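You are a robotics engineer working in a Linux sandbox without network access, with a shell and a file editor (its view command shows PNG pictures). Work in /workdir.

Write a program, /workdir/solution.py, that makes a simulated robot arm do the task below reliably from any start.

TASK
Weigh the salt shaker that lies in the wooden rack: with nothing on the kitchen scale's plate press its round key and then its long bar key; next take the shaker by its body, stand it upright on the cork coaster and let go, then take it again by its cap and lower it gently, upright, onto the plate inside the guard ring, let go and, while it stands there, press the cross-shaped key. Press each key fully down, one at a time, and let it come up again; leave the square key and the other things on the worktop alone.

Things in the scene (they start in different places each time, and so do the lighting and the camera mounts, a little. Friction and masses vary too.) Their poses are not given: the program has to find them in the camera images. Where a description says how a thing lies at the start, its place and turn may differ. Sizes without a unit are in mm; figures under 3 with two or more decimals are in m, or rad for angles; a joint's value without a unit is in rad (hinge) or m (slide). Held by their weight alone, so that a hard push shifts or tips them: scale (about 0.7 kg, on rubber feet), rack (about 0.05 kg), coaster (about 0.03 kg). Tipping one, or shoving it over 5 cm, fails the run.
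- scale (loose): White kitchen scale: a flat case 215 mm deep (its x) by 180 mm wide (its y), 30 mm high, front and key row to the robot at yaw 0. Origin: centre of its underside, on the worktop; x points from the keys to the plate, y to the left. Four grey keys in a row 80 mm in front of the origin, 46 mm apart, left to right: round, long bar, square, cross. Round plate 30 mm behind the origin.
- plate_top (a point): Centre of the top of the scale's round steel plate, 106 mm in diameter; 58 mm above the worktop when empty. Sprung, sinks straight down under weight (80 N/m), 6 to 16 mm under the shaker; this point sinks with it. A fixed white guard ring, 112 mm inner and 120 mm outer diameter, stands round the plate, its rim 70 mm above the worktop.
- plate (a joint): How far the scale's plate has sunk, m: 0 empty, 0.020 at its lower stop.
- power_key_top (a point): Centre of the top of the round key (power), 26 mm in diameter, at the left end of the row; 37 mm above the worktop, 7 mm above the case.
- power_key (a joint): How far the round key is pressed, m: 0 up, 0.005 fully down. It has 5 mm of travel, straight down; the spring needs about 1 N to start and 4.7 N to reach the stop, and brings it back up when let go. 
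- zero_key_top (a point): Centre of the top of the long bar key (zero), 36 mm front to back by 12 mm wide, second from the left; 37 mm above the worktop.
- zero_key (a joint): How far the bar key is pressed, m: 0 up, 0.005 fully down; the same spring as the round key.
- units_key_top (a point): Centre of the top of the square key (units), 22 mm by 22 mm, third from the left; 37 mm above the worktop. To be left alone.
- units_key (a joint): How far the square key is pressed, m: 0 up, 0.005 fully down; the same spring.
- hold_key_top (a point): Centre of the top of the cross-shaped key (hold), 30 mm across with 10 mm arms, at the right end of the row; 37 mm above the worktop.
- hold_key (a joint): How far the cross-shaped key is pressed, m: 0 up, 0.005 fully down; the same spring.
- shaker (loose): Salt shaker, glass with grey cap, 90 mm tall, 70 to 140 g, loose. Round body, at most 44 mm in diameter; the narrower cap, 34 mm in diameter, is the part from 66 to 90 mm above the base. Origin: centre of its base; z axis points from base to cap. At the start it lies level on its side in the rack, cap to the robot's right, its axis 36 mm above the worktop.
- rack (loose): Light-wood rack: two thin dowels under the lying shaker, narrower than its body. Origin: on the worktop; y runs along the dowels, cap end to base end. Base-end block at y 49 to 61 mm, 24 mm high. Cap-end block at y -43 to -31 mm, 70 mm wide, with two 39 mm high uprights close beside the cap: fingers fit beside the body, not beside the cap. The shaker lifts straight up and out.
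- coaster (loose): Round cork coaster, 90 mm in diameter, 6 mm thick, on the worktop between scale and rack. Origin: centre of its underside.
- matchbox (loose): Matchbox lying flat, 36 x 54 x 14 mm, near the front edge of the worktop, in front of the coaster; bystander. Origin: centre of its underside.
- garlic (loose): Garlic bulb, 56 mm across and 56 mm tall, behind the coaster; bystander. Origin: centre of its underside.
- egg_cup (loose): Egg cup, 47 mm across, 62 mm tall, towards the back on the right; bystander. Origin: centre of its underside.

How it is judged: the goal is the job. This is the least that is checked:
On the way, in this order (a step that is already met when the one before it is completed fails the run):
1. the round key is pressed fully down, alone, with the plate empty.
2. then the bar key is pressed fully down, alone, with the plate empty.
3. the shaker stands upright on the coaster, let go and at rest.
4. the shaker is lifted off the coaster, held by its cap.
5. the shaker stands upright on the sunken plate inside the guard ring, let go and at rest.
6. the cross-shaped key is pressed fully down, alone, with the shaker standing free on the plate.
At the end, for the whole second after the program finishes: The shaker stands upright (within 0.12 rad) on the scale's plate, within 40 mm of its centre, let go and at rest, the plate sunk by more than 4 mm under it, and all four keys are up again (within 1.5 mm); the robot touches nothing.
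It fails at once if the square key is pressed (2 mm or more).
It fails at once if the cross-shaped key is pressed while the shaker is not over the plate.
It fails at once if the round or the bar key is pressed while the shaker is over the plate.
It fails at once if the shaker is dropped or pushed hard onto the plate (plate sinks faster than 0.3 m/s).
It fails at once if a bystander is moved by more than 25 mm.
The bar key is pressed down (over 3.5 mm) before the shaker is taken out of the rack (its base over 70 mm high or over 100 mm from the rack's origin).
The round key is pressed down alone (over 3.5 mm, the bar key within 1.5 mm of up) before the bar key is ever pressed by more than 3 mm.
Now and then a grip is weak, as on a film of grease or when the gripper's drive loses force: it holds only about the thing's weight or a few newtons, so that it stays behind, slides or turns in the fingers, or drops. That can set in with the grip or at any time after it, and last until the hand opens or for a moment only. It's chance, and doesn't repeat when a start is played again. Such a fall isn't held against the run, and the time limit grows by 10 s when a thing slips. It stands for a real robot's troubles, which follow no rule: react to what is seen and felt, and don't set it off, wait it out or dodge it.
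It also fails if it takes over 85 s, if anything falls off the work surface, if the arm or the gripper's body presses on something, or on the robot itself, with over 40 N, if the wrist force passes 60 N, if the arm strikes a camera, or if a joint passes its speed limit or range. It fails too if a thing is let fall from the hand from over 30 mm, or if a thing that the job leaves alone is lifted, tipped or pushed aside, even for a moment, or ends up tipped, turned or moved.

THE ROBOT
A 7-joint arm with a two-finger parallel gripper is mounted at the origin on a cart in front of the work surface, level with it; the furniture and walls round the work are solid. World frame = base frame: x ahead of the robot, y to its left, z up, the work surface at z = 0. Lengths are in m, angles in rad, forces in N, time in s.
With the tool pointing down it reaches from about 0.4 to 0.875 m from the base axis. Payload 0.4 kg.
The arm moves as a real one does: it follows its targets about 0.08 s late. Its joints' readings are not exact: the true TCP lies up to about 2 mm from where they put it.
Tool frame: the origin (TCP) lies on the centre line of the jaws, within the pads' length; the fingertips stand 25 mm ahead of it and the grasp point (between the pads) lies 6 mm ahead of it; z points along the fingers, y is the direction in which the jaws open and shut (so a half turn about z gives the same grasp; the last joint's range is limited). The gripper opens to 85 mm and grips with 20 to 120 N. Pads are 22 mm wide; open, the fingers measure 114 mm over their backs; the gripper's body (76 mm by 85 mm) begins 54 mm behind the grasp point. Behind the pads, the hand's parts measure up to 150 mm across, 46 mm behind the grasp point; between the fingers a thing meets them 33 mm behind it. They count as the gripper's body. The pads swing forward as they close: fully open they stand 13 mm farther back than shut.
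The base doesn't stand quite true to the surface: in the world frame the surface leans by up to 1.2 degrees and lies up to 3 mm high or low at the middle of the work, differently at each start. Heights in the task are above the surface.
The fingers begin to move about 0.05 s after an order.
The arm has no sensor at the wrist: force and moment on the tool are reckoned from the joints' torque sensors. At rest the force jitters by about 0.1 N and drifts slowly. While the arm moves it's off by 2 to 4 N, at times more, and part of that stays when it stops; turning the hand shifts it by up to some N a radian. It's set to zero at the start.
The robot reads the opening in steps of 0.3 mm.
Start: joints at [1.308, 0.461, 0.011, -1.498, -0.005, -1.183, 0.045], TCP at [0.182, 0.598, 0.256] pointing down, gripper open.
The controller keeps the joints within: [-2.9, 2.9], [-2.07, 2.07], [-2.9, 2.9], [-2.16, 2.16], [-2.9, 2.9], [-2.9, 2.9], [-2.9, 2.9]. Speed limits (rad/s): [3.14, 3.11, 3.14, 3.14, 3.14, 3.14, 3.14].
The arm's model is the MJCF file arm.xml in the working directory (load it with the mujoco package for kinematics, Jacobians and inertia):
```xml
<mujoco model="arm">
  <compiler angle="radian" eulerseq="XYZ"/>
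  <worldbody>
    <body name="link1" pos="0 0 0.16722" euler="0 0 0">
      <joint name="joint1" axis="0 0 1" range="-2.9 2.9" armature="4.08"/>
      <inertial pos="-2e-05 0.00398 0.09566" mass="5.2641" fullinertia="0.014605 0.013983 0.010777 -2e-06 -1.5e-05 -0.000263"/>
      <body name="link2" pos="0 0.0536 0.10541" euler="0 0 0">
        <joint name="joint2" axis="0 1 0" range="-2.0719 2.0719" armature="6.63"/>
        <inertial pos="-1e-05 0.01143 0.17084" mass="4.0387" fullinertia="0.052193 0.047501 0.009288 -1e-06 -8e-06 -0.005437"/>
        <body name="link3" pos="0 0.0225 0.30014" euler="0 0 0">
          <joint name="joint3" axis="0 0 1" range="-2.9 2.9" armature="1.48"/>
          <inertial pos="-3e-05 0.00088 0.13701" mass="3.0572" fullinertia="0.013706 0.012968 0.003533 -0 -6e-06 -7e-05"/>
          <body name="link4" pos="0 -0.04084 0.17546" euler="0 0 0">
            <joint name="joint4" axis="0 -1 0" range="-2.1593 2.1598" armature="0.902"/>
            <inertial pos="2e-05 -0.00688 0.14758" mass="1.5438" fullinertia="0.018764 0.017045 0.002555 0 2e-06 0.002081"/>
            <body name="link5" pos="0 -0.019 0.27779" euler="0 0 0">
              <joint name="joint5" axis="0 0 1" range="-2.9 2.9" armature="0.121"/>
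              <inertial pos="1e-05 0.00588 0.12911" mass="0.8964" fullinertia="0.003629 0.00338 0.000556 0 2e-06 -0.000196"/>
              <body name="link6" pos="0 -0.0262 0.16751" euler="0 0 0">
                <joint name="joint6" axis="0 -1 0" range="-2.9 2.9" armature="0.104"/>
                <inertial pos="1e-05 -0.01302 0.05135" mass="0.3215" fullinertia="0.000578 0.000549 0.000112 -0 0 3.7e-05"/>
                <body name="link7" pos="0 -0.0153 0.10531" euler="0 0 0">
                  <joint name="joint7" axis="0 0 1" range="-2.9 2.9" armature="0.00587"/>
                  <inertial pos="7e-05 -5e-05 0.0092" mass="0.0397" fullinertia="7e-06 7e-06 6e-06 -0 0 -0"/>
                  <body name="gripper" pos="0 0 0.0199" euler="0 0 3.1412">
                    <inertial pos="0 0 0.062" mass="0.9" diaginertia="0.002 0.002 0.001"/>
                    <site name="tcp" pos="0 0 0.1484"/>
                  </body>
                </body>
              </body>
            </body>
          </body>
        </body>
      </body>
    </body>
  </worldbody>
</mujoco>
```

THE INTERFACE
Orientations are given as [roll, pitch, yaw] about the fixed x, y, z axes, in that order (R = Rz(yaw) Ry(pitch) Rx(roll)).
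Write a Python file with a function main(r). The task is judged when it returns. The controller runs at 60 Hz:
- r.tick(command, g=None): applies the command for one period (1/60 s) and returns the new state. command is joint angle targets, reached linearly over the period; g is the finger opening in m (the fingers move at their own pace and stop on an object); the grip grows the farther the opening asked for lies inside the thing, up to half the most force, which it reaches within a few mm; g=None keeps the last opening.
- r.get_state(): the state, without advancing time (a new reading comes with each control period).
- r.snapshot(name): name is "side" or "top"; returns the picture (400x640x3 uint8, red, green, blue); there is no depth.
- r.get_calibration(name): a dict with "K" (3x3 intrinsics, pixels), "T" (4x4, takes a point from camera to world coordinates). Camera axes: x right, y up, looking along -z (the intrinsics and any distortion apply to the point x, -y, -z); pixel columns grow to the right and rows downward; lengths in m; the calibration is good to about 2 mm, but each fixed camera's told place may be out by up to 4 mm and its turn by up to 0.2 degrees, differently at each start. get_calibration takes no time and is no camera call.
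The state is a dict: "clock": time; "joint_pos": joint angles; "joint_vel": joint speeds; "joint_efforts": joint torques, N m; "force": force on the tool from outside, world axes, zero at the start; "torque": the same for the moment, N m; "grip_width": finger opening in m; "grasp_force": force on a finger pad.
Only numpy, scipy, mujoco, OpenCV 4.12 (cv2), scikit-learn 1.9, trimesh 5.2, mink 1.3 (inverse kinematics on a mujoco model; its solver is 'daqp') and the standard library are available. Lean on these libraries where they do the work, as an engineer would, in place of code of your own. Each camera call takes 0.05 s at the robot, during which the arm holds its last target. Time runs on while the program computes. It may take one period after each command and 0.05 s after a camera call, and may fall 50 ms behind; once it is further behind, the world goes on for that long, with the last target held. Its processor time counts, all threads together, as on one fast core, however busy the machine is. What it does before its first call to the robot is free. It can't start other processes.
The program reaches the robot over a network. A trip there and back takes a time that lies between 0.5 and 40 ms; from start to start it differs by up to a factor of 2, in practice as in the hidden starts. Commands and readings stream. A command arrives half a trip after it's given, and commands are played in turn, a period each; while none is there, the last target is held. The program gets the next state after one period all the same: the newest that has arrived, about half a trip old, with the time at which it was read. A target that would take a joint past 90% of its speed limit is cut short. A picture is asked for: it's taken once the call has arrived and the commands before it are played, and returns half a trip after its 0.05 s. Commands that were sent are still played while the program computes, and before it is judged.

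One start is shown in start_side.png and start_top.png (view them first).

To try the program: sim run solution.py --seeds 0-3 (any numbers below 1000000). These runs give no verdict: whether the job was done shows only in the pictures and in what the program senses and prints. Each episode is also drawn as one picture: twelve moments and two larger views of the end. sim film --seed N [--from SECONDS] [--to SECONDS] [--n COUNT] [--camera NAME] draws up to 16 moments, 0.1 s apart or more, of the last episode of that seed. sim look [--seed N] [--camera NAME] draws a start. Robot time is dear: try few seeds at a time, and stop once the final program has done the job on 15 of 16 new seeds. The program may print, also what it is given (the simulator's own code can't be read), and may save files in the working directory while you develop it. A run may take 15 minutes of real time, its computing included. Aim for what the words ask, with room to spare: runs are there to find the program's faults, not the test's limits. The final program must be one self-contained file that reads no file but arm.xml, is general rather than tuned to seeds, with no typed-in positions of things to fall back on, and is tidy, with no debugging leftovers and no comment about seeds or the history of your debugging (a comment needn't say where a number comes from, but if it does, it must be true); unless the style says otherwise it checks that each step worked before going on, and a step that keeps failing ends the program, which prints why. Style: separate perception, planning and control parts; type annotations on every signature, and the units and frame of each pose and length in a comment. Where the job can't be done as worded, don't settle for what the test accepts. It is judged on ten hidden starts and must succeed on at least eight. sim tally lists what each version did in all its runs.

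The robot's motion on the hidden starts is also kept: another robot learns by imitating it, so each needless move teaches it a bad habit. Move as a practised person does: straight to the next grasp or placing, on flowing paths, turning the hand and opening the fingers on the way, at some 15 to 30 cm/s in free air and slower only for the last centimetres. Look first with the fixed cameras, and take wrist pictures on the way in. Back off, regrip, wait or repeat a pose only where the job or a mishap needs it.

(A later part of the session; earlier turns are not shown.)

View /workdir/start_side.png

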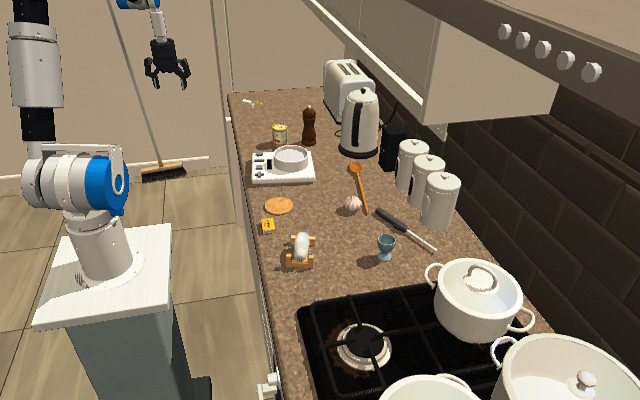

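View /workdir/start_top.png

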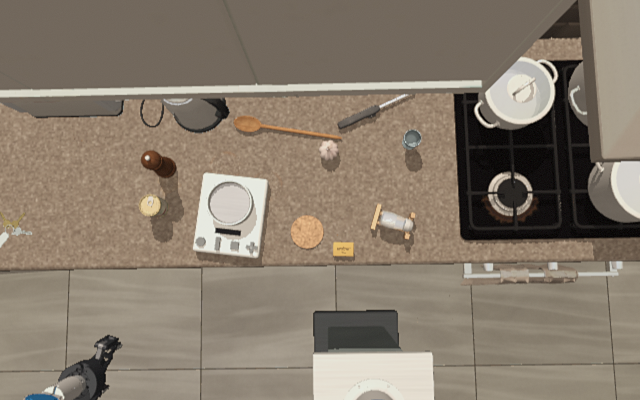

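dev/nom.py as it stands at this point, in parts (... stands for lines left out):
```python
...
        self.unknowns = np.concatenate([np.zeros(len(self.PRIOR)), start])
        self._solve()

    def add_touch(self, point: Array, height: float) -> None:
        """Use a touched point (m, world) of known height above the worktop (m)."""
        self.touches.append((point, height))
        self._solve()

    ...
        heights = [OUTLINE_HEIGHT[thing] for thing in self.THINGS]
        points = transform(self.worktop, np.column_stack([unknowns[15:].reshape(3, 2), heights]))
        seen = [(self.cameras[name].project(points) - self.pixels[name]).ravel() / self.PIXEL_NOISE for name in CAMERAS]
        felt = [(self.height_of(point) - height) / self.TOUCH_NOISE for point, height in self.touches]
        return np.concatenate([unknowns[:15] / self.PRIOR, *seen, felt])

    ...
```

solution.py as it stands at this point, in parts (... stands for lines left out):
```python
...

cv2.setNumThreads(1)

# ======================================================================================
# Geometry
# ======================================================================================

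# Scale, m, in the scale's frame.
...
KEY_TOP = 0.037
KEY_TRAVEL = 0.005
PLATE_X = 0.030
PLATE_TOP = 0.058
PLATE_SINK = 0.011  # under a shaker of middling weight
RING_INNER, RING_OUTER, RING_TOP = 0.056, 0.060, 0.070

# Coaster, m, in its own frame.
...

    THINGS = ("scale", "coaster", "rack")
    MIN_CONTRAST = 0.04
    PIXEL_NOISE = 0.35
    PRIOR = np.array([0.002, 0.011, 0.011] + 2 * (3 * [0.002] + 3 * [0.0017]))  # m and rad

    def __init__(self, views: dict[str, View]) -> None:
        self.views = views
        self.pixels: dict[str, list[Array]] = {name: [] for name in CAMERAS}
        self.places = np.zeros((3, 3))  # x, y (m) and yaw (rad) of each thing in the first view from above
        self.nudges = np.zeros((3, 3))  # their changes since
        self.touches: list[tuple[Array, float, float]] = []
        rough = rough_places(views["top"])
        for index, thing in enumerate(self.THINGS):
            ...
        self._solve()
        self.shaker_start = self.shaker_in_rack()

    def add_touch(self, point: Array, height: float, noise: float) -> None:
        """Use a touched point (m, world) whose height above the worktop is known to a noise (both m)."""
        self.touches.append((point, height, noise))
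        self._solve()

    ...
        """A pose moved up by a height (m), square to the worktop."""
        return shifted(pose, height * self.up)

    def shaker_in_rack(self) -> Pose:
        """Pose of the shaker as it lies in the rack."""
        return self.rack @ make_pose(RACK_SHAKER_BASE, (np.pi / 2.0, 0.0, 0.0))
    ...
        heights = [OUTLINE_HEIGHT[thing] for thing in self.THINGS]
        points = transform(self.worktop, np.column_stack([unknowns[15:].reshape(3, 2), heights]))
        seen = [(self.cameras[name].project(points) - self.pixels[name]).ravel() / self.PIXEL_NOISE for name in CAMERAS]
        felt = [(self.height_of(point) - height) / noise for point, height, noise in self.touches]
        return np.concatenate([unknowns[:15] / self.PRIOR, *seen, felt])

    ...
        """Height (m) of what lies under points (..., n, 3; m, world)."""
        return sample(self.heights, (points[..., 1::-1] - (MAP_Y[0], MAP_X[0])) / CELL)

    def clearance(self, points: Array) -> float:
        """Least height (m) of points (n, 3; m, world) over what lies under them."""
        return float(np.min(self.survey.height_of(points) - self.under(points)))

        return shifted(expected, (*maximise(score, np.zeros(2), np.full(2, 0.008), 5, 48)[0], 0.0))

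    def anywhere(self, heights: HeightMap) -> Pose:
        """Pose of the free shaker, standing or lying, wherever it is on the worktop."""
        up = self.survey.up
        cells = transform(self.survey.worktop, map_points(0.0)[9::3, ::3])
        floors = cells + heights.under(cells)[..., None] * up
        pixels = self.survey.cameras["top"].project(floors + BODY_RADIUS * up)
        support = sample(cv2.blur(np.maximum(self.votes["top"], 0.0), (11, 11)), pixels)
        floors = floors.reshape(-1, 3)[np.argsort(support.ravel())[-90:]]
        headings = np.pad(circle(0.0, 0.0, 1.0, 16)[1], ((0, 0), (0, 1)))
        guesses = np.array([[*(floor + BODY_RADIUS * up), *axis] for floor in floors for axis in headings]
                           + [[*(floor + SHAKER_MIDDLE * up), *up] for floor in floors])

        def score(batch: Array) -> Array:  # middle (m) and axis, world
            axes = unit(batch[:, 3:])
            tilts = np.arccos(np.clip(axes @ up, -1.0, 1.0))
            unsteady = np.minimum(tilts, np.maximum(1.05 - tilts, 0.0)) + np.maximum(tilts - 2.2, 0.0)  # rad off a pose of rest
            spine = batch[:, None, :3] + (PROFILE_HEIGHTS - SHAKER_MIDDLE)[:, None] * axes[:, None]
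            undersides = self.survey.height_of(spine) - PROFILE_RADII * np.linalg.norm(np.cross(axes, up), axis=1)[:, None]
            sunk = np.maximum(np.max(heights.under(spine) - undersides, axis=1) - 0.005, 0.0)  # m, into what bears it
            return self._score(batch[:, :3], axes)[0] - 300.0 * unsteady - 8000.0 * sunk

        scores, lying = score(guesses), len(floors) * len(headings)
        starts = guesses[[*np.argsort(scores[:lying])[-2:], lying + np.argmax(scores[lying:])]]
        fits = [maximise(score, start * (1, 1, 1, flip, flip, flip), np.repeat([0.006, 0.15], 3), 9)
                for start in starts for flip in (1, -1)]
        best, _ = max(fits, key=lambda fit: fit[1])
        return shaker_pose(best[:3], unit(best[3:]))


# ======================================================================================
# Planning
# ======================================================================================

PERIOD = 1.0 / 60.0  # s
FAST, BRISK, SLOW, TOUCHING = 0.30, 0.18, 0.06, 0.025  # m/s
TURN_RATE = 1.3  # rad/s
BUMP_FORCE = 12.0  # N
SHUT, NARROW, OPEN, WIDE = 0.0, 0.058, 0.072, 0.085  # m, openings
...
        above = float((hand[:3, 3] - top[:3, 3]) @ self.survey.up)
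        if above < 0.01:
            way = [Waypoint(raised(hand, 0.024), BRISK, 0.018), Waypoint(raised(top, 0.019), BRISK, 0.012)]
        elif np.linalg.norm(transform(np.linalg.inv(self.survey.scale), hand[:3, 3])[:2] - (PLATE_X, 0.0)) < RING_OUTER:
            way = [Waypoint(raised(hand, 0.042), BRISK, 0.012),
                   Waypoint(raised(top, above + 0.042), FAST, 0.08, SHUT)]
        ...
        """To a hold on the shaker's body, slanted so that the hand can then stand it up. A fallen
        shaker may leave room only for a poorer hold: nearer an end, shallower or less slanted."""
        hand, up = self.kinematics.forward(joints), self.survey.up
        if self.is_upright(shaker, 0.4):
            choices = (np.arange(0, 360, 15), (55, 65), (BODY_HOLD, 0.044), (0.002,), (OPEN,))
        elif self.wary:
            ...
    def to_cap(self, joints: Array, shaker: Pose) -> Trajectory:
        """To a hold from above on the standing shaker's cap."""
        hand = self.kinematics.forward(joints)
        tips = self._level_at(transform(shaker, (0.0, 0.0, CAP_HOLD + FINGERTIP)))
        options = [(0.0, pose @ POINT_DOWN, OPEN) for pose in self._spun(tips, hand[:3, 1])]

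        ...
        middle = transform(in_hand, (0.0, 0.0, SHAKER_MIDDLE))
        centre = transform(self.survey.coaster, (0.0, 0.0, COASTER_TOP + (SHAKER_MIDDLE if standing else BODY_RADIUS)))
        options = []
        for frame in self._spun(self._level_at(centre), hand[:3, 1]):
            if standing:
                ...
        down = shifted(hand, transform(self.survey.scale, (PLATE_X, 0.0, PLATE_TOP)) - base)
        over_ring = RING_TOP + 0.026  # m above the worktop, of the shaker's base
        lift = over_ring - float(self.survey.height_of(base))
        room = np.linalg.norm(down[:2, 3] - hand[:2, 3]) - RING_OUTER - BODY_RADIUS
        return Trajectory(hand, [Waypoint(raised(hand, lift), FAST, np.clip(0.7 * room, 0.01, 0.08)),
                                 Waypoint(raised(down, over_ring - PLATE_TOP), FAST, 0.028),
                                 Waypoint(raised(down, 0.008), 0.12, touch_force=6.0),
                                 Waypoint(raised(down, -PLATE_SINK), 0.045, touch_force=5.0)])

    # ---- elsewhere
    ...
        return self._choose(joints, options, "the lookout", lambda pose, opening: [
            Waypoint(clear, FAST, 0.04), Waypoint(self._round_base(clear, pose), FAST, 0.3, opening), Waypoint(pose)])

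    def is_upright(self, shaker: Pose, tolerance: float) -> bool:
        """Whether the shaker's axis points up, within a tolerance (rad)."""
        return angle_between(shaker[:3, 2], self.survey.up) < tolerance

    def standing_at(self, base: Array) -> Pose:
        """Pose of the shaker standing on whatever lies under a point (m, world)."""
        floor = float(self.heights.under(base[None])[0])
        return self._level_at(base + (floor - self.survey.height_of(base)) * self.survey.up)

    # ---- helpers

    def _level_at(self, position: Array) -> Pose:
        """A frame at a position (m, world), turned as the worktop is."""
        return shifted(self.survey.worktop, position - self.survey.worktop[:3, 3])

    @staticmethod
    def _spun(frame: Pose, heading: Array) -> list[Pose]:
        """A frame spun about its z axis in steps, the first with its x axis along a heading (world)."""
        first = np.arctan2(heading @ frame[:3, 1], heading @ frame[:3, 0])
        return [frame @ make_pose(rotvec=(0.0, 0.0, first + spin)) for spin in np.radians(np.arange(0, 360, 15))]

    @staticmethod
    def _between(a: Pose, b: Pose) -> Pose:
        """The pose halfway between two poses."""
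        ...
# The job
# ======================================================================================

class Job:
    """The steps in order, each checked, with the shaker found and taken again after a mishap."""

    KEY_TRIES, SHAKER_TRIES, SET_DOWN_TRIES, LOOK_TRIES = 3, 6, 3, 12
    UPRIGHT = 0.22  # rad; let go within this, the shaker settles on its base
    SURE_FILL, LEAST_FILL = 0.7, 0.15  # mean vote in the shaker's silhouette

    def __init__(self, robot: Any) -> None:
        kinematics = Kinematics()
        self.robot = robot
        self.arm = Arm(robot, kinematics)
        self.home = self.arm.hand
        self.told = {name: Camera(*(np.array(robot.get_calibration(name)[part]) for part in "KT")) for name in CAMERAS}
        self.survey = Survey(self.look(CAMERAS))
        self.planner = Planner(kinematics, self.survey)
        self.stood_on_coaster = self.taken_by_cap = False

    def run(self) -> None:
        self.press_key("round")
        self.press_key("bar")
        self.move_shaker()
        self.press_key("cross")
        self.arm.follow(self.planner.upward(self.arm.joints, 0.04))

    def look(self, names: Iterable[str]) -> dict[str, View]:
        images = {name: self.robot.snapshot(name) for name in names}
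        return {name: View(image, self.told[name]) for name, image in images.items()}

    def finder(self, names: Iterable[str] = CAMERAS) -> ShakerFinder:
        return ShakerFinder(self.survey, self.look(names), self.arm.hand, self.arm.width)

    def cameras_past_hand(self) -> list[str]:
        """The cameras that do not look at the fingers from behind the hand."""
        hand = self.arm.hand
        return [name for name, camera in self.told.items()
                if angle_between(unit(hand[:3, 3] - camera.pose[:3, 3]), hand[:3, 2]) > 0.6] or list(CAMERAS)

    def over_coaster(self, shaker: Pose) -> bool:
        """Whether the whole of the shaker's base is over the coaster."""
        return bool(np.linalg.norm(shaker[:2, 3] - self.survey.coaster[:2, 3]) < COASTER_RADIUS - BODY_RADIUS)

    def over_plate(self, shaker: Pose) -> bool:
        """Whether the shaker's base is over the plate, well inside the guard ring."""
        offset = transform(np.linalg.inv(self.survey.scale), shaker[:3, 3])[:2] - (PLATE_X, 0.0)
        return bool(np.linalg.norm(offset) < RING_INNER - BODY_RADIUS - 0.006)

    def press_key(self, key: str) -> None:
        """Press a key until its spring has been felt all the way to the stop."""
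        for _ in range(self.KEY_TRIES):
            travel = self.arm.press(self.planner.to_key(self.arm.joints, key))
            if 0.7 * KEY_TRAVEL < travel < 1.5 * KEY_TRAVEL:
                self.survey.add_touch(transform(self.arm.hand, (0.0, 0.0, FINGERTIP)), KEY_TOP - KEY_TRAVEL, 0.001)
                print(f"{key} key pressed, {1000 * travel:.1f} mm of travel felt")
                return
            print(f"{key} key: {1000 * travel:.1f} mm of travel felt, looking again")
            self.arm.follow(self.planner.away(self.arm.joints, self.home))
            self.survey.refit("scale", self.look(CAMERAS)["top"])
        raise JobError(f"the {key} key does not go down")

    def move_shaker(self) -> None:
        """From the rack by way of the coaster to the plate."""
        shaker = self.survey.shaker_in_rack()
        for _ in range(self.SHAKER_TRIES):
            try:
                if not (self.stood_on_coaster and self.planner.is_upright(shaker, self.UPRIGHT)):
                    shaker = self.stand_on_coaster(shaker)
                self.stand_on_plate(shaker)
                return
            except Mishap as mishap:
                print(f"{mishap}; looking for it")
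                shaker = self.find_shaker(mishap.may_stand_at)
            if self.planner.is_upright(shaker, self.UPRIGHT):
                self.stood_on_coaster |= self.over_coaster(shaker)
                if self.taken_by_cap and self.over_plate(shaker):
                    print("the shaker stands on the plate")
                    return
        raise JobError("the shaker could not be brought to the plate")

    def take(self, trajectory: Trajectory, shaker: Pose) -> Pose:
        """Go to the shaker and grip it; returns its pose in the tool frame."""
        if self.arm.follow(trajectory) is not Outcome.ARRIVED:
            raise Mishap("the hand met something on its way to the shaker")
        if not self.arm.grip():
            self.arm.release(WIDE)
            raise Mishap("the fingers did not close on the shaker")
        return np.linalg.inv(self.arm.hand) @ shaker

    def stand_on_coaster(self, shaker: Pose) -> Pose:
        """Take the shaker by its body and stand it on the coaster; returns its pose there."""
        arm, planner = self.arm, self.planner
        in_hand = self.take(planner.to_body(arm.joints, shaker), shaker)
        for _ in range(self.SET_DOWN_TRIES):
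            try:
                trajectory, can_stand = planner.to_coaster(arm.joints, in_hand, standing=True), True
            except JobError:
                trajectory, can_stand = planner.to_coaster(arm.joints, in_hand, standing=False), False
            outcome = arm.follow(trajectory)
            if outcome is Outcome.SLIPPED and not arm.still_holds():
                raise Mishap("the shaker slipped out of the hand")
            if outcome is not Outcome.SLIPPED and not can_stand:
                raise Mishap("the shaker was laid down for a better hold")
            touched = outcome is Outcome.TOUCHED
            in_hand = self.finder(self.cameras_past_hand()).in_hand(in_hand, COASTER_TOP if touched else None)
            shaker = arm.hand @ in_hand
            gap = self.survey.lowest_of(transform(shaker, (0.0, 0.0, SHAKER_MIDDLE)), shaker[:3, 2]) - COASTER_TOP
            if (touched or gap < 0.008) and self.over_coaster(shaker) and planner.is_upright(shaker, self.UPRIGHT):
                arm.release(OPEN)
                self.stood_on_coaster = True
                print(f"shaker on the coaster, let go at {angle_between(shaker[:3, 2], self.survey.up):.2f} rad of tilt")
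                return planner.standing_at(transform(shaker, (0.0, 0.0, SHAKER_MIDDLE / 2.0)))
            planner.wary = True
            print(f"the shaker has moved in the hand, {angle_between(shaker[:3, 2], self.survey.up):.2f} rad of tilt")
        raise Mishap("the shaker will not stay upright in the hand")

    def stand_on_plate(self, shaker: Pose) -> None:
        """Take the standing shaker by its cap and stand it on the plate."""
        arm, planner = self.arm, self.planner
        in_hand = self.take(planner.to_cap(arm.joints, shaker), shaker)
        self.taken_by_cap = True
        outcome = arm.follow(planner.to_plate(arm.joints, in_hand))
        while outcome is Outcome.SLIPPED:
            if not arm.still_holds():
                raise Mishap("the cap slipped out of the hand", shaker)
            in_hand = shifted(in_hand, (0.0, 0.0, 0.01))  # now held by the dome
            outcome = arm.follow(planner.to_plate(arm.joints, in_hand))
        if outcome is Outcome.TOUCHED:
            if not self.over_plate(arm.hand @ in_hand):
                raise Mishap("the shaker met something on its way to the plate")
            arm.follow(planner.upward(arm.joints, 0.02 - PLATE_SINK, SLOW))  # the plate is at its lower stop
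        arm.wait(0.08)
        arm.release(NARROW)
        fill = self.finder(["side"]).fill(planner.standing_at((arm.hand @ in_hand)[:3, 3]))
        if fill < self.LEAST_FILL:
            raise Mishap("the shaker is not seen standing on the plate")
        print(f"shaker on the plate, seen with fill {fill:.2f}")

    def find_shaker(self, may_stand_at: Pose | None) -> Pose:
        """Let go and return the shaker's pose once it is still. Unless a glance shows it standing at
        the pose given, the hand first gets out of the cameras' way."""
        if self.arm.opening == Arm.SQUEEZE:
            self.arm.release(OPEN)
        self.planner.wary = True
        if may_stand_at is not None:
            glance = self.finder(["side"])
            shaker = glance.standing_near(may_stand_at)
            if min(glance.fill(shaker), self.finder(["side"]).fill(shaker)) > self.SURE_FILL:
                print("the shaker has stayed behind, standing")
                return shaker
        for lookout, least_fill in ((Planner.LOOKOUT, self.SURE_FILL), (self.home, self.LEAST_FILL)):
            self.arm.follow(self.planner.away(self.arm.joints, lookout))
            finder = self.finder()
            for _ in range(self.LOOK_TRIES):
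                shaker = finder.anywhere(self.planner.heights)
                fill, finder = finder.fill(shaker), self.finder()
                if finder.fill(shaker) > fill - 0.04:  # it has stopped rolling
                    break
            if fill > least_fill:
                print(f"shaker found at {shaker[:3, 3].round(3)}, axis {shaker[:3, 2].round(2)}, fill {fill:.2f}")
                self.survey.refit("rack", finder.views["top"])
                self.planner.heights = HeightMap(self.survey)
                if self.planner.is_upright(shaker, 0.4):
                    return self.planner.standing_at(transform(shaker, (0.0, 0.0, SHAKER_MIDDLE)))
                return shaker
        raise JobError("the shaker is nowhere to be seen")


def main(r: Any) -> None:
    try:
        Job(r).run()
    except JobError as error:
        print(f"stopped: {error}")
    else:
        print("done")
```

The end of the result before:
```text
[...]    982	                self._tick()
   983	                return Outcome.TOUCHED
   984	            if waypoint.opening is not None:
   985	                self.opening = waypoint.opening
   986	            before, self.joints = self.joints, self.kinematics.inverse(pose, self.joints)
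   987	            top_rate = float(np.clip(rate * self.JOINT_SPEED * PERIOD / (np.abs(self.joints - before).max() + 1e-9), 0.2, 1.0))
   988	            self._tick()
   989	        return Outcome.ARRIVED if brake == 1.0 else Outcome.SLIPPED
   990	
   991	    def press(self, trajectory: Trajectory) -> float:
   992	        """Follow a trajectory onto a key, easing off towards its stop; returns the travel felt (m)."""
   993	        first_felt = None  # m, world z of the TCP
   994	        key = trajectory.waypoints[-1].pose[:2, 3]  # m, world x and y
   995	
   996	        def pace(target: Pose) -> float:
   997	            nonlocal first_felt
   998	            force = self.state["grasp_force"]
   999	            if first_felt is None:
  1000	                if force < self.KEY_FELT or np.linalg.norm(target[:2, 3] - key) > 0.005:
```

```bash
cd /workdir; python - <<'E'
s=open('solution.py').read()
def rep(a,b,n=1):
    global s
    assert s.count(a)>=1,a
    s=s.replace(a,b)
def between(a,b,new):
    global s
    i=s.index(a); j=s.index(b,i); s=s[:i]+new+s[j:]
between("    def anywhere(","# ======================================================================================\n# Planning",'''    def anywhere(self, heights: HeightMap) -> Pose:
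        """Pose of the free shaker, standing or lying, wherever it is on the worktop."""
        up = self.survey.up
        cells = transform(self.survey.worktop, map_points(0.0)[9::3, ::3])
        floors = cells + heights.under(cells)[..., None] * up
        pixels = self.survey.cameras["top"].project(floors + BODY_RADIUS * up)
        support = sample(cv2.blur(np.maximum(self.votes["top"], 0.0), (11, 11)), pixels)
        floors = floors.reshape(-1, 3)[np.argsort(support.ravel())[-90:]]
        standing, _ = self._score(floors + SHAKER_MIDDLE * up, np.tile(up, (len(floors), 1)))
        standing = self.standing_near(heights.standing_at(floors[np.argmax(standing)]))
        return max(heights.standing_at(standing[:3, 3]), self._lying(floors, heights), key=self.fill)

    def _lying(self, floors: Array, heights: HeightMap) -> Pose:
        """Pose of the shaker, taken to lie near one of some points (n, 3; m, world)."""
        up = self.survey.up

        def score(guesses: Array) -> Array:  # middle (m) and axis, world
            middles, axes = guesses[:, :3], unit(guesses[:, 3:])
            spine = middles[:, None] + (PROFILE_HEIGHTS - SHAKER_MIDDLE)[:, None] * axes[:, None]
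            undersides = self.survey.height_of(spine) - PROFILE_RADII
            sunk = np.maximum(np.max(heights.under(spine) - undersides, axis=1) - 0.005, 0.0)  # m, into what bears it
            too_steep = np.maximum(np.abs(axes @ up) - 0.5, 0.0)
            return self._score(middles, axes)[0] - 8000.0 * sunk - 500.0 * too_steep

        headings = np.pad(circle(0.0, 0.0, 1.0, 16)[1], ((0, 0), (0, 1)))
        grid = np.array([[*(floor + BODY_RADIUS * up), *axis] for floor in floors for axis in headings])
        fits = [maximise(score, start * np.repeat([1, flip], 3), np.repeat([0.006, 0.15], 3), 9)
                for start in grid[np.argsort(score(grid))[-2:]] for flip in (1, -1)]
        best, _ = max(fits, key=lambda fit: fit[1])
        return shaker_pose(best[:3], unit(best[3:]))


''')
between("    def standing_at(self, base","    # ---- helpers","")
between("    def _level_at(","    @staticmethod\n    def _spun","")
rep("    def clearance(",'''    def standing_at(self, point: Array) -> Pose:
        """Pose of the shaker standing on whatever lies under a point (m, world)."""
        floor = float(self.under(point[None])[0])
        return self.survey.level_at(point + (floor - self.survey.height_of(point)) * self.survey.up)

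    def clearance(''')
rep("    def shaker_in_rack(",'''    def level_at(self, position: Array) -> Pose:
        """A frame at a position (m, world), turned as the worktop is."""
        return shifted(self.worktop, position - self.worktop[:3, 3])

    def tilt_of(self, pose: Pose) -> float:
        """Angle (rad) between a pose's z axis and the worktop's upward normal."""
        return angle_between(pose[:3, 2], self.up)

    def shaker_in_rack(''')
rep("self._level_at(","self.survey.level_at(")
between("    def is_upright(","    # ---- helpers","")
rep("self.is_upright(shaker, 0.4)","self.survey.tilt_of(shaker) < UPRIGHT")
rep("PERIOD = 1.0 / 60.0  # s\n","PERIOD = 1.0 / 60.0  # s\nUPRIGHT = 0.22  # rad; let go within this tilt, the shaker settles on its base\n")
rep('''point: Array, height: float, noise: float) -> None:
        """Use a touched point (m, world) whose height above the worktop is known to a noise (both m)."""
        self.touches.append((point, height, noise))''','''point: Array, height: float) -> None:
        """Use a touched point (m, world) of known height above the worktop (m)."""
        self.touches.append((point, height))''')
rep("/ noise for point, height, noise in","/ self.TOUCH_NOISE for point, height in")
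rep("    PIXEL_NOISE = 0.35\n","    PIXEL_NOISE = 0.35\n    TOUCH_NOISE = 0.001  # m\n")
rep("list[tuple[Array, float, float]] = []","list[tuple[Array, float]] = []  # point (m, world), its height (m)")
rep("Waypoint(raised(down, 0.008), 0.12, touch_force=6.0)","Waypoint(raised(down, 0.008), 0.12)")
rep("0.045, touch_force=5.0)","0.045, touch_force=8.0)")
i=s.index("class Job:")
s=s[:i]+'''class Job:
    """The steps in order, each checked, with the shaker found and taken again after a mishap."""

    KEY_TRIES, SHAKER_TRIES, SET_DOWN_TRIES, LOOK_TRIES = 3, 6, 3, 12
    SURE_FILL, LEAST_FILL = 0.7, 0.2  # mean vote in the shaker's silhouette

    def __init__(self, robot: Any) -> None:
        kinematics = Kinematics()
        self.robot = robot
        self.arm = Arm(robot, kinematics)
        self.home = self.arm.hand  # the TCP's pose in the first pictures
        self.told = {}  # the cameras as calibrated
        for name in CAMERAS:
            calibration = robot.get_calibration(name)
            self.told[name] = Camera(np.array(calibration["K"]), np.array(calibration["T"]))
        self.survey = Survey(self.look(CAMERAS))
        self.planner = Planner(kinematics, self.survey)
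        self.stood_on_coaster = self.taken_by_cap = False

    def run(self) -> None:
        self.press_key("round")
        self.press_key("bar")
        self.move_shaker()
        self.press_key("cross")
        self.arm.follow(self.planner.upward(self.arm.joints, 0.04))

    # ---- steps

    def press_key(self, key: str) -> None:
        """Press a key until its spring has been felt all the way to the stop."""
        for _ in range(self.KEY_TRIES):
            travel = self.arm.press(self.planner.to_key(self.arm.joints, key))
            if 0.7 * KEY_TRAVEL < travel < 1.5 * KEY_TRAVEL:
                self.survey.add_touch(transform(self.arm.hand, (0.0, 0.0, FINGERTIP)), KEY_TOP - KEY_TRAVEL)
                print(f"{key} key pressed, {1000 * travel:.1f} mm of travel felt")
                return
            print(f"{key} key: {1000 * travel:.1f} mm of travel felt; looking again")
            self.arm.follow(self.planner.away(self.arm.joints, Planner.LOOKOUT))
            self.survey.refit("scale", self.look(["top"])["top"])
        raise JobError(f"the {key} key does not go down")

    def move_shaker(self) -> None:
        """From the rack by way of the coaster to the plate."""
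        shaker = self.survey.shaker_in_rack()
        for _ in range(self.SHAKER_TRIES):
            try:
                if not (self.stood_on_coaster and self.survey.tilt_of(shaker) < UPRIGHT):
                    shaker = self.stand_on_coaster(shaker)
                self.stand_on_plate(shaker)
                return
            except Mishap as mishap:
                print(f"{mishap}; looking for it")
                shaker = self.find_shaker(mishap.may_stand_at)
            if self.survey.tilt_of(shaker) < UPRIGHT:
                self.stood_on_coaster |= self.over_coaster(shaker)
                if self.taken_by_cap and self.over_plate(shaker):
                    print("the shaker stands on the plate")
                    return
        raise JobError("the shaker could not be brought to the plate")

    def take(self, trajectory: Trajectory, shaker: Pose) -> Pose:
        """Go to the shaker and grip it; returns its pose in the tool frame."""
        if self.arm.follow(trajectory) is not Outcome.ARRIVED:
            raise Mishap("the hand met something on its way to the shaker")
        if not self.arm.grip():
            self.arm.release(WIDE)
            raise Mishap("the fingers did not close on the shaker")
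        return np.linalg.inv(self.arm.hand) @ shaker

    def stand_on_coaster(self, shaker: Pose) -> Pose:
        """Take the shaker by its body and stand it on the coaster; returns its pose there."""
        arm, planner = self.arm, self.planner
        in_hand = self.take(planner.to_body(arm.joints, shaker), shaker)
        for _ in range(self.SET_DOWN_TRIES):
            try:
                trajectory, can_stand = planner.to_coaster(arm.joints, in_hand, standing=True), True
            except JobError:
                trajectory, can_stand = planner.to_coaster(arm.joints, in_hand, standing=False), False
            outcome = arm.follow(trajectory)
            if outcome is Outcome.SLIPPED and not arm.still_holds():
                raise Mishap("the shaker slipped out of the hand")
            if outcome is not Outcome.SLIPPED and not can_stand:
                raise Mishap("the shaker was laid down for a better hold")
            floor = COASTER_TOP if outcome is Outcome.TOUCHED else None
            in_hand = self.finder(self.cameras_past_hand()).in_hand(in_hand, floor)
            shaker = arm.hand @ in_hand
            tilt, middle = self.survey.tilt_of(shaker), transform(shaker, (0.0, 0.0, SHAKER_MIDDLE))
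            gap = self.survey.lowest_of(middle, shaker[:3, 2]) - COASTER_TOP
            if tilt < UPRIGHT and gap < 0.01 and self.over_coaster(shaker):
                arm.release(OPEN)
                self.stood_on_coaster = True
                print(f"shaker on the coaster, let go at {tilt:.2f} rad of tilt")
                return planner.heights.standing_at((shaker[:3, 3] + middle) / 2.0)
            planner.wary = True
            print(f"the shaker has moved in the hand: {tilt:.2f} rad of tilt, {1000 * gap:.0f} mm over the coaster")
        raise Mishap("the shaker will not stay upright in the hand")

    def stand_on_plate(self, shaker: Pose) -> None:
        """Take the standing shaker by its cap and stand it on the plate."""
        arm, planner = self.arm, self.planner
        in_hand = self.take(planner.to_cap(arm.joints, shaker), shaker)
        self.taken_by_cap = True
        while (outcome := arm.follow(planner.to_plate(arm.joints, in_hand))) is Outcome.SLIPPED:
            if not arm.still_holds():
                raise Mishap("the cap slipped out of the hand", shaker)
            in_hand = shifted(in_hand, (0.0, 0.0, 0.01))  # it hangs lower, held by the dome
        if outcome is Outcome.TOUCHED:
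            if not self.over_plate(arm.hand @ in_hand):
                raise Mishap("the shaker met something on its way to the plate")
            arm.follow(planner.upward(arm.joints, PLATE_TRAVEL - PLATE_SINK, SLOW))  # up from the plate's stop
        arm.wait(0.08)
        arm.release(NARROW)
        finder = self.finder(["side"])
        fill = finder.fill(finder.standing_near(planner.heights.standing_at((arm.hand @ in_hand)[:3, 3])))
        if fill < self.LEAST_FILL:
            raise Mishap("the shaker is not seen standing on the plate")
        print(f"shaker on the plate, seen with fill {fill:.2f}")

    def find_shaker(self, may_stand_at: Pose | None) -> Pose:
        """Let go and return the shaker's pose once it is still. Unless a glance shows it standing at
        the pose given, the hand first gets out of the cameras' way."""
        arm, planner = self.arm, self.planner
        if arm.opening == Arm.SQUEEZE:
            arm.release(OPEN)
        planner.wary = True
        if may_stand_at is not None:
            glance = self.finder(["side"])
            shaker = glance.standing_near(may_stand_at)
            if min(glance.fill(shaker), self.finder(["side"]).fill(shaker)) > self.SURE_FILL:
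                print("the shaker has stayed behind, standing")
                return shaker
        # Against the white scale it shows only as a change, so the arm's shadow must lie as it did at first.
        for lookout, least_fill in ((Planner.LOOKOUT, self.SURE_FILL), (self.home, self.LEAST_FILL)):
            arm.follow(planner.away(arm.joints, lookout))
            finder = self.finder(CAMERAS)
            for _ in range(self.LOOK_TRIES):
                shaker = finder.anywhere(planner.heights)
                fill, finder = finder.fill(shaker), self.finder(CAMERAS)
                if finder.fill(shaker) > fill - 0.04:  # it has stopped rolling
                    break
            if fill > least_fill:
                print(f"shaker found at {shaker[:3, 3].round(3)}, axis {shaker[:3, 2].round(2)}, fill {fill:.2f}")
                for thing in ("rack", "coaster"):
                    self.survey.refit(thing, finder.views["top"])
                planner.heights = HeightMap(self.survey)
                return shaker
        raise JobError("the shaker is nowhere to be seen")

    # ---- looking and checking

    def look(self, names: Iterable[str]) -> dict[str, View]:
        images = {name: self.robot.snapshot(name) for name in names}
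        return {name: View(image, self.told[name]) for name, image in images.items()}

    def finder(self, names: Iterable[str]) -> ShakerFinder:
        return ShakerFinder(self.survey, self.look(names), self.arm.hand, self.arm.width)

    def cameras_past_hand(self) -> list[str]:
        """The cameras that do not look at the fingers from behind the hand."""
        hand = self.arm.hand
        return [name for name, camera in self.told.items()
                if angle_between(unit(hand[:3, 3] - camera.pose[:3, 3]), hand[:3, 2]) > 0.6] or list(CAMERAS)

    def over_coaster(self, shaker: Pose) -> bool:
        """Whether the whole of the shaker's base is over the coaster."""
        return bool(np.linalg.norm(shaker[:2, 3] - self.survey.coaster[:2, 3]) < COASTER_RADIUS - BODY_RADIUS)

    def over_plate(self, shaker: Pose) -> bool:
        """Whether the shaker's base is over the plate, inside the guard ring."""
        return self.survey.from_plate(shaker[:3, 3]) < RING_INNER - BODY_RADIUS


def main(r: Any) -> None:
    try:
        Job(r).run()
    except JobError as error:
        print(f"stopped: {error}")
    else:
        print("done")
'''
rep("PLATE_TOP = 0.058\n","PLATE_TOP = 0.058\nPLATE_TRAVEL = 0.020\n")
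rep("    def tilt_of(",'''    def from_plate(self, point: Array) -> float:
        """Level distance (m) of a point (m, world) from the plate's centre."""
        return float(np.linalg.norm(transform(np.linalg.inv(self.scale), point)[:2] - (PLATE_X, 0.0)))

    def tilt_of(''')
rep("np.linalg.norm(transform(np.linalg.inv(self.survey.scale), hand[:3, 3])[:2] - (PLATE_X, 0.0)) < RING_OUTER","self.survey.from_plate(hand[:3, 3]) < RING_OUTER")
rep("room = np.linalg.norm(down[:2, 3] - hand[:2, 3]) - RING_OUTER","room = self.survey.from_plate(base) - RING_OUTER")
open('solution.py','w').write(s)
E
sed -i 's/,.032,.001)/,.032)/' dev/replay.py dev/inhand.py
python dev/replay.py free dev/log/r*.pkl; awk 'length>120{print FILENAME":"FNR": "length}' solution.py
python - <<'E'
import sys,pickle,glob; sys.path.insert(0,'/workdir')
from solution import *
k=Kinematics()
print('max force rise over 12 ticks in free descent (fast, slow); finger gap to cap on leaving')
for f in sorted(glob.glob('dev/log/r*.pkl')+glob.glob('dev/log/old/r*.pkl')):
    log,pics,cal=pickle.load(open(f,'rb'))
    F=np.array([l[1]['force'][2] for l in log]); Z=np.array([k.forward(l[3])[2,3] for l in log]); tags=[l[0] for l in log]
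    fast=[0];slow=[0]
    for i in range(12,len(log)-8):
        if tags[i] in('follow/take','follow/stand_on_coaster','follow/stand_on_plate') and Z[i]<Z[i-1] and tags[i+8]==tags[i] and np.all(np.diff(Z[i:i+8])<1e-4):
            (slow if (Z[i-1]-Z[i])*60<.065 and abs(Z[i-6]-Z[i])<.007 and Z[i]<.07 else fast).append(F[i]-F[i-11:i+1].min())
    i0=max(i for i,t in enumerate(tags) if t=='wait/release'); H0=k.forward(log[i0][1]['joint_pos']); base=transform(H0,(0,0,.095)); gap=1
    for l in log[i0+5:]:
        H=k.forward(l[1]['joint_pos']); p=transform(H,np.vstack([box_points(*b,(5,5,7)) for b in hand_boxes(l[1]['grip_width'])]))-base
        gap=min(gap,np.hypot(np.maximum(np.hypot(p[:,0],p[:,1])-.017,0),np.maximum(p[:,2]-.096,0)).min())
    print('%.1f %.1f %.0f'%(max(fast),max(slow),gap*1000),end=' | ')
E
```

```text
0 511483 10.7 ['top', 'side'] mid [0.574 0.294 0.039] axis [-0.377 -0.922 -0.085] tilt 1.67 fill 0.94 exp 0.94
1 511483 22.3 ['top', 'side'] mid [0.56  0.096 0.029] axis [ 0.632  0.768 -0.104] tilt 1.67 fill 0.90 exp 0.90
2 672841 10.4 ['top', 'side'] mid [0.53  0.298 0.039] axis [-0.32  -0.948 -0.003] tilt 1.57 fill 0.92 exp 0.92
3 680094 9.8 ['top', 'side'] mid [ 0.548 -0.051  0.036] axis [ 0.99   0.096 -0.099] tilt 1.67 fill 0.92 exp 0.92
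4 875597 14.5 ['top', 'side'] mid [0.56  0.099 0.029] axis [-0.375 -0.926 -0.038] tilt 1.61 fill 0.97 exp 0.97
5 935561 14.6 ['top', 'side'] mid [0.521 0.122 0.027] axis [-0.224  0.974 -0.038] tilt 1.60 fill 0.89 exp 0.89
6 935561 20.5 ['top', 'side'] mid [0.529 0.106 0.027] axis [-0.223  0.974 -0.047] tilt 1.60 fill 0.91 exp 0.91
7 136758 14.0 ['top', 'side'] mid [0.538 0.357 0.088] axis [-0.005  0.012  1.   ] tilt 0.00 fill 0.55 exp 0.55
8 136758 16.1 ['top', 'side'] mid [0.538 0.358 0.088] axis [-0.005  0.012  1.   ] tilt 0.00 fill 0.55 exp 0.55
9 373761 15.8 ['top', 'side'] mid [ 0.587 -0.097  0.081] axis [ 0.38  -0.914  0.14 ] tilt 1.42 fill 0.44 exp 0.44
10 373761 17.7 ['top', 'side'] mid [ 0.585 -0.1    0.084] axis [-0.332  0.924 -0.189] tilt 1.77 fill 0.46 exp 0.46
11 373761 24.6 ['top', 'side'] mid [ 0.584 -0.1    0.085] axis [-0.338  0.931 -0.138] tilt 1.72 fill 0.46 exp 0.46
12 373761 26.7 ['top', 'side'] mid [ 0.584 -0.1    0.084] axis [-0.328  0.929 -0.169] tilt 1.75 fill 0.45 exp 0.45
13 373761 37.7 ['top', 'side'] mid [0.501 0.123 0.051] axis [ 0.004 -0.009  1.   ] tilt 0.00 fill 0.80 exp 0.80
14 373761 42.6 ['top', 'side'] mid [0.501 0.123 0.051] axis [ 0.004 -0.009  1.   ] tilt 0.00 fill 0.81 exp 0.81
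15 373761 44.5 ['top', 'side'] mid [0.501 0.123 0.051] axis [ 0.004 -0.009  1.   ] tilt 0.00 fill 0.81 exp 0.81
16 373761 50.9 ['top', 'side'] mid [0.501 0.124 0.051] axis [ 0.004 -0.009  1.   ] tilt 0.00 fill 0.81 exp 0.81
solution.py:326: 122
solution.py:395: 125
solution.py:438: 126
solution.py:456: 123
solution.py:583: 122
solution.py:793: 123
solution.py:826: 128
solution.py:911: 133
solution.py:997: 127
max force rise over 12 ticks in free descent (fast, slow); finger gap to cap on leaving
2.6 1.7 10 | 2.9 1.2 11 | 2.5 4.2 14 | 3.3 2.0 8 | 3.3 2.0 7 | 2.6 1.9 8 | 3.2 2.5 7 | 2.6 3.0 8 | 2.9 2.1 8 | 3.3 2.6 9 | 2.8 2.3 8 | 2.7 1.9 7 | 3.0 1.7 6 | 5.3 6.7 8 | 3.1 2.6 7 | 4.0 4.3 8 | 2.7 2.5 7 | 3.3 2.0 9 | 2.6 2.5 9 | 3.6 2.2 7 | 2.8 1.7 9 | 2.8 2.8 7 |
```

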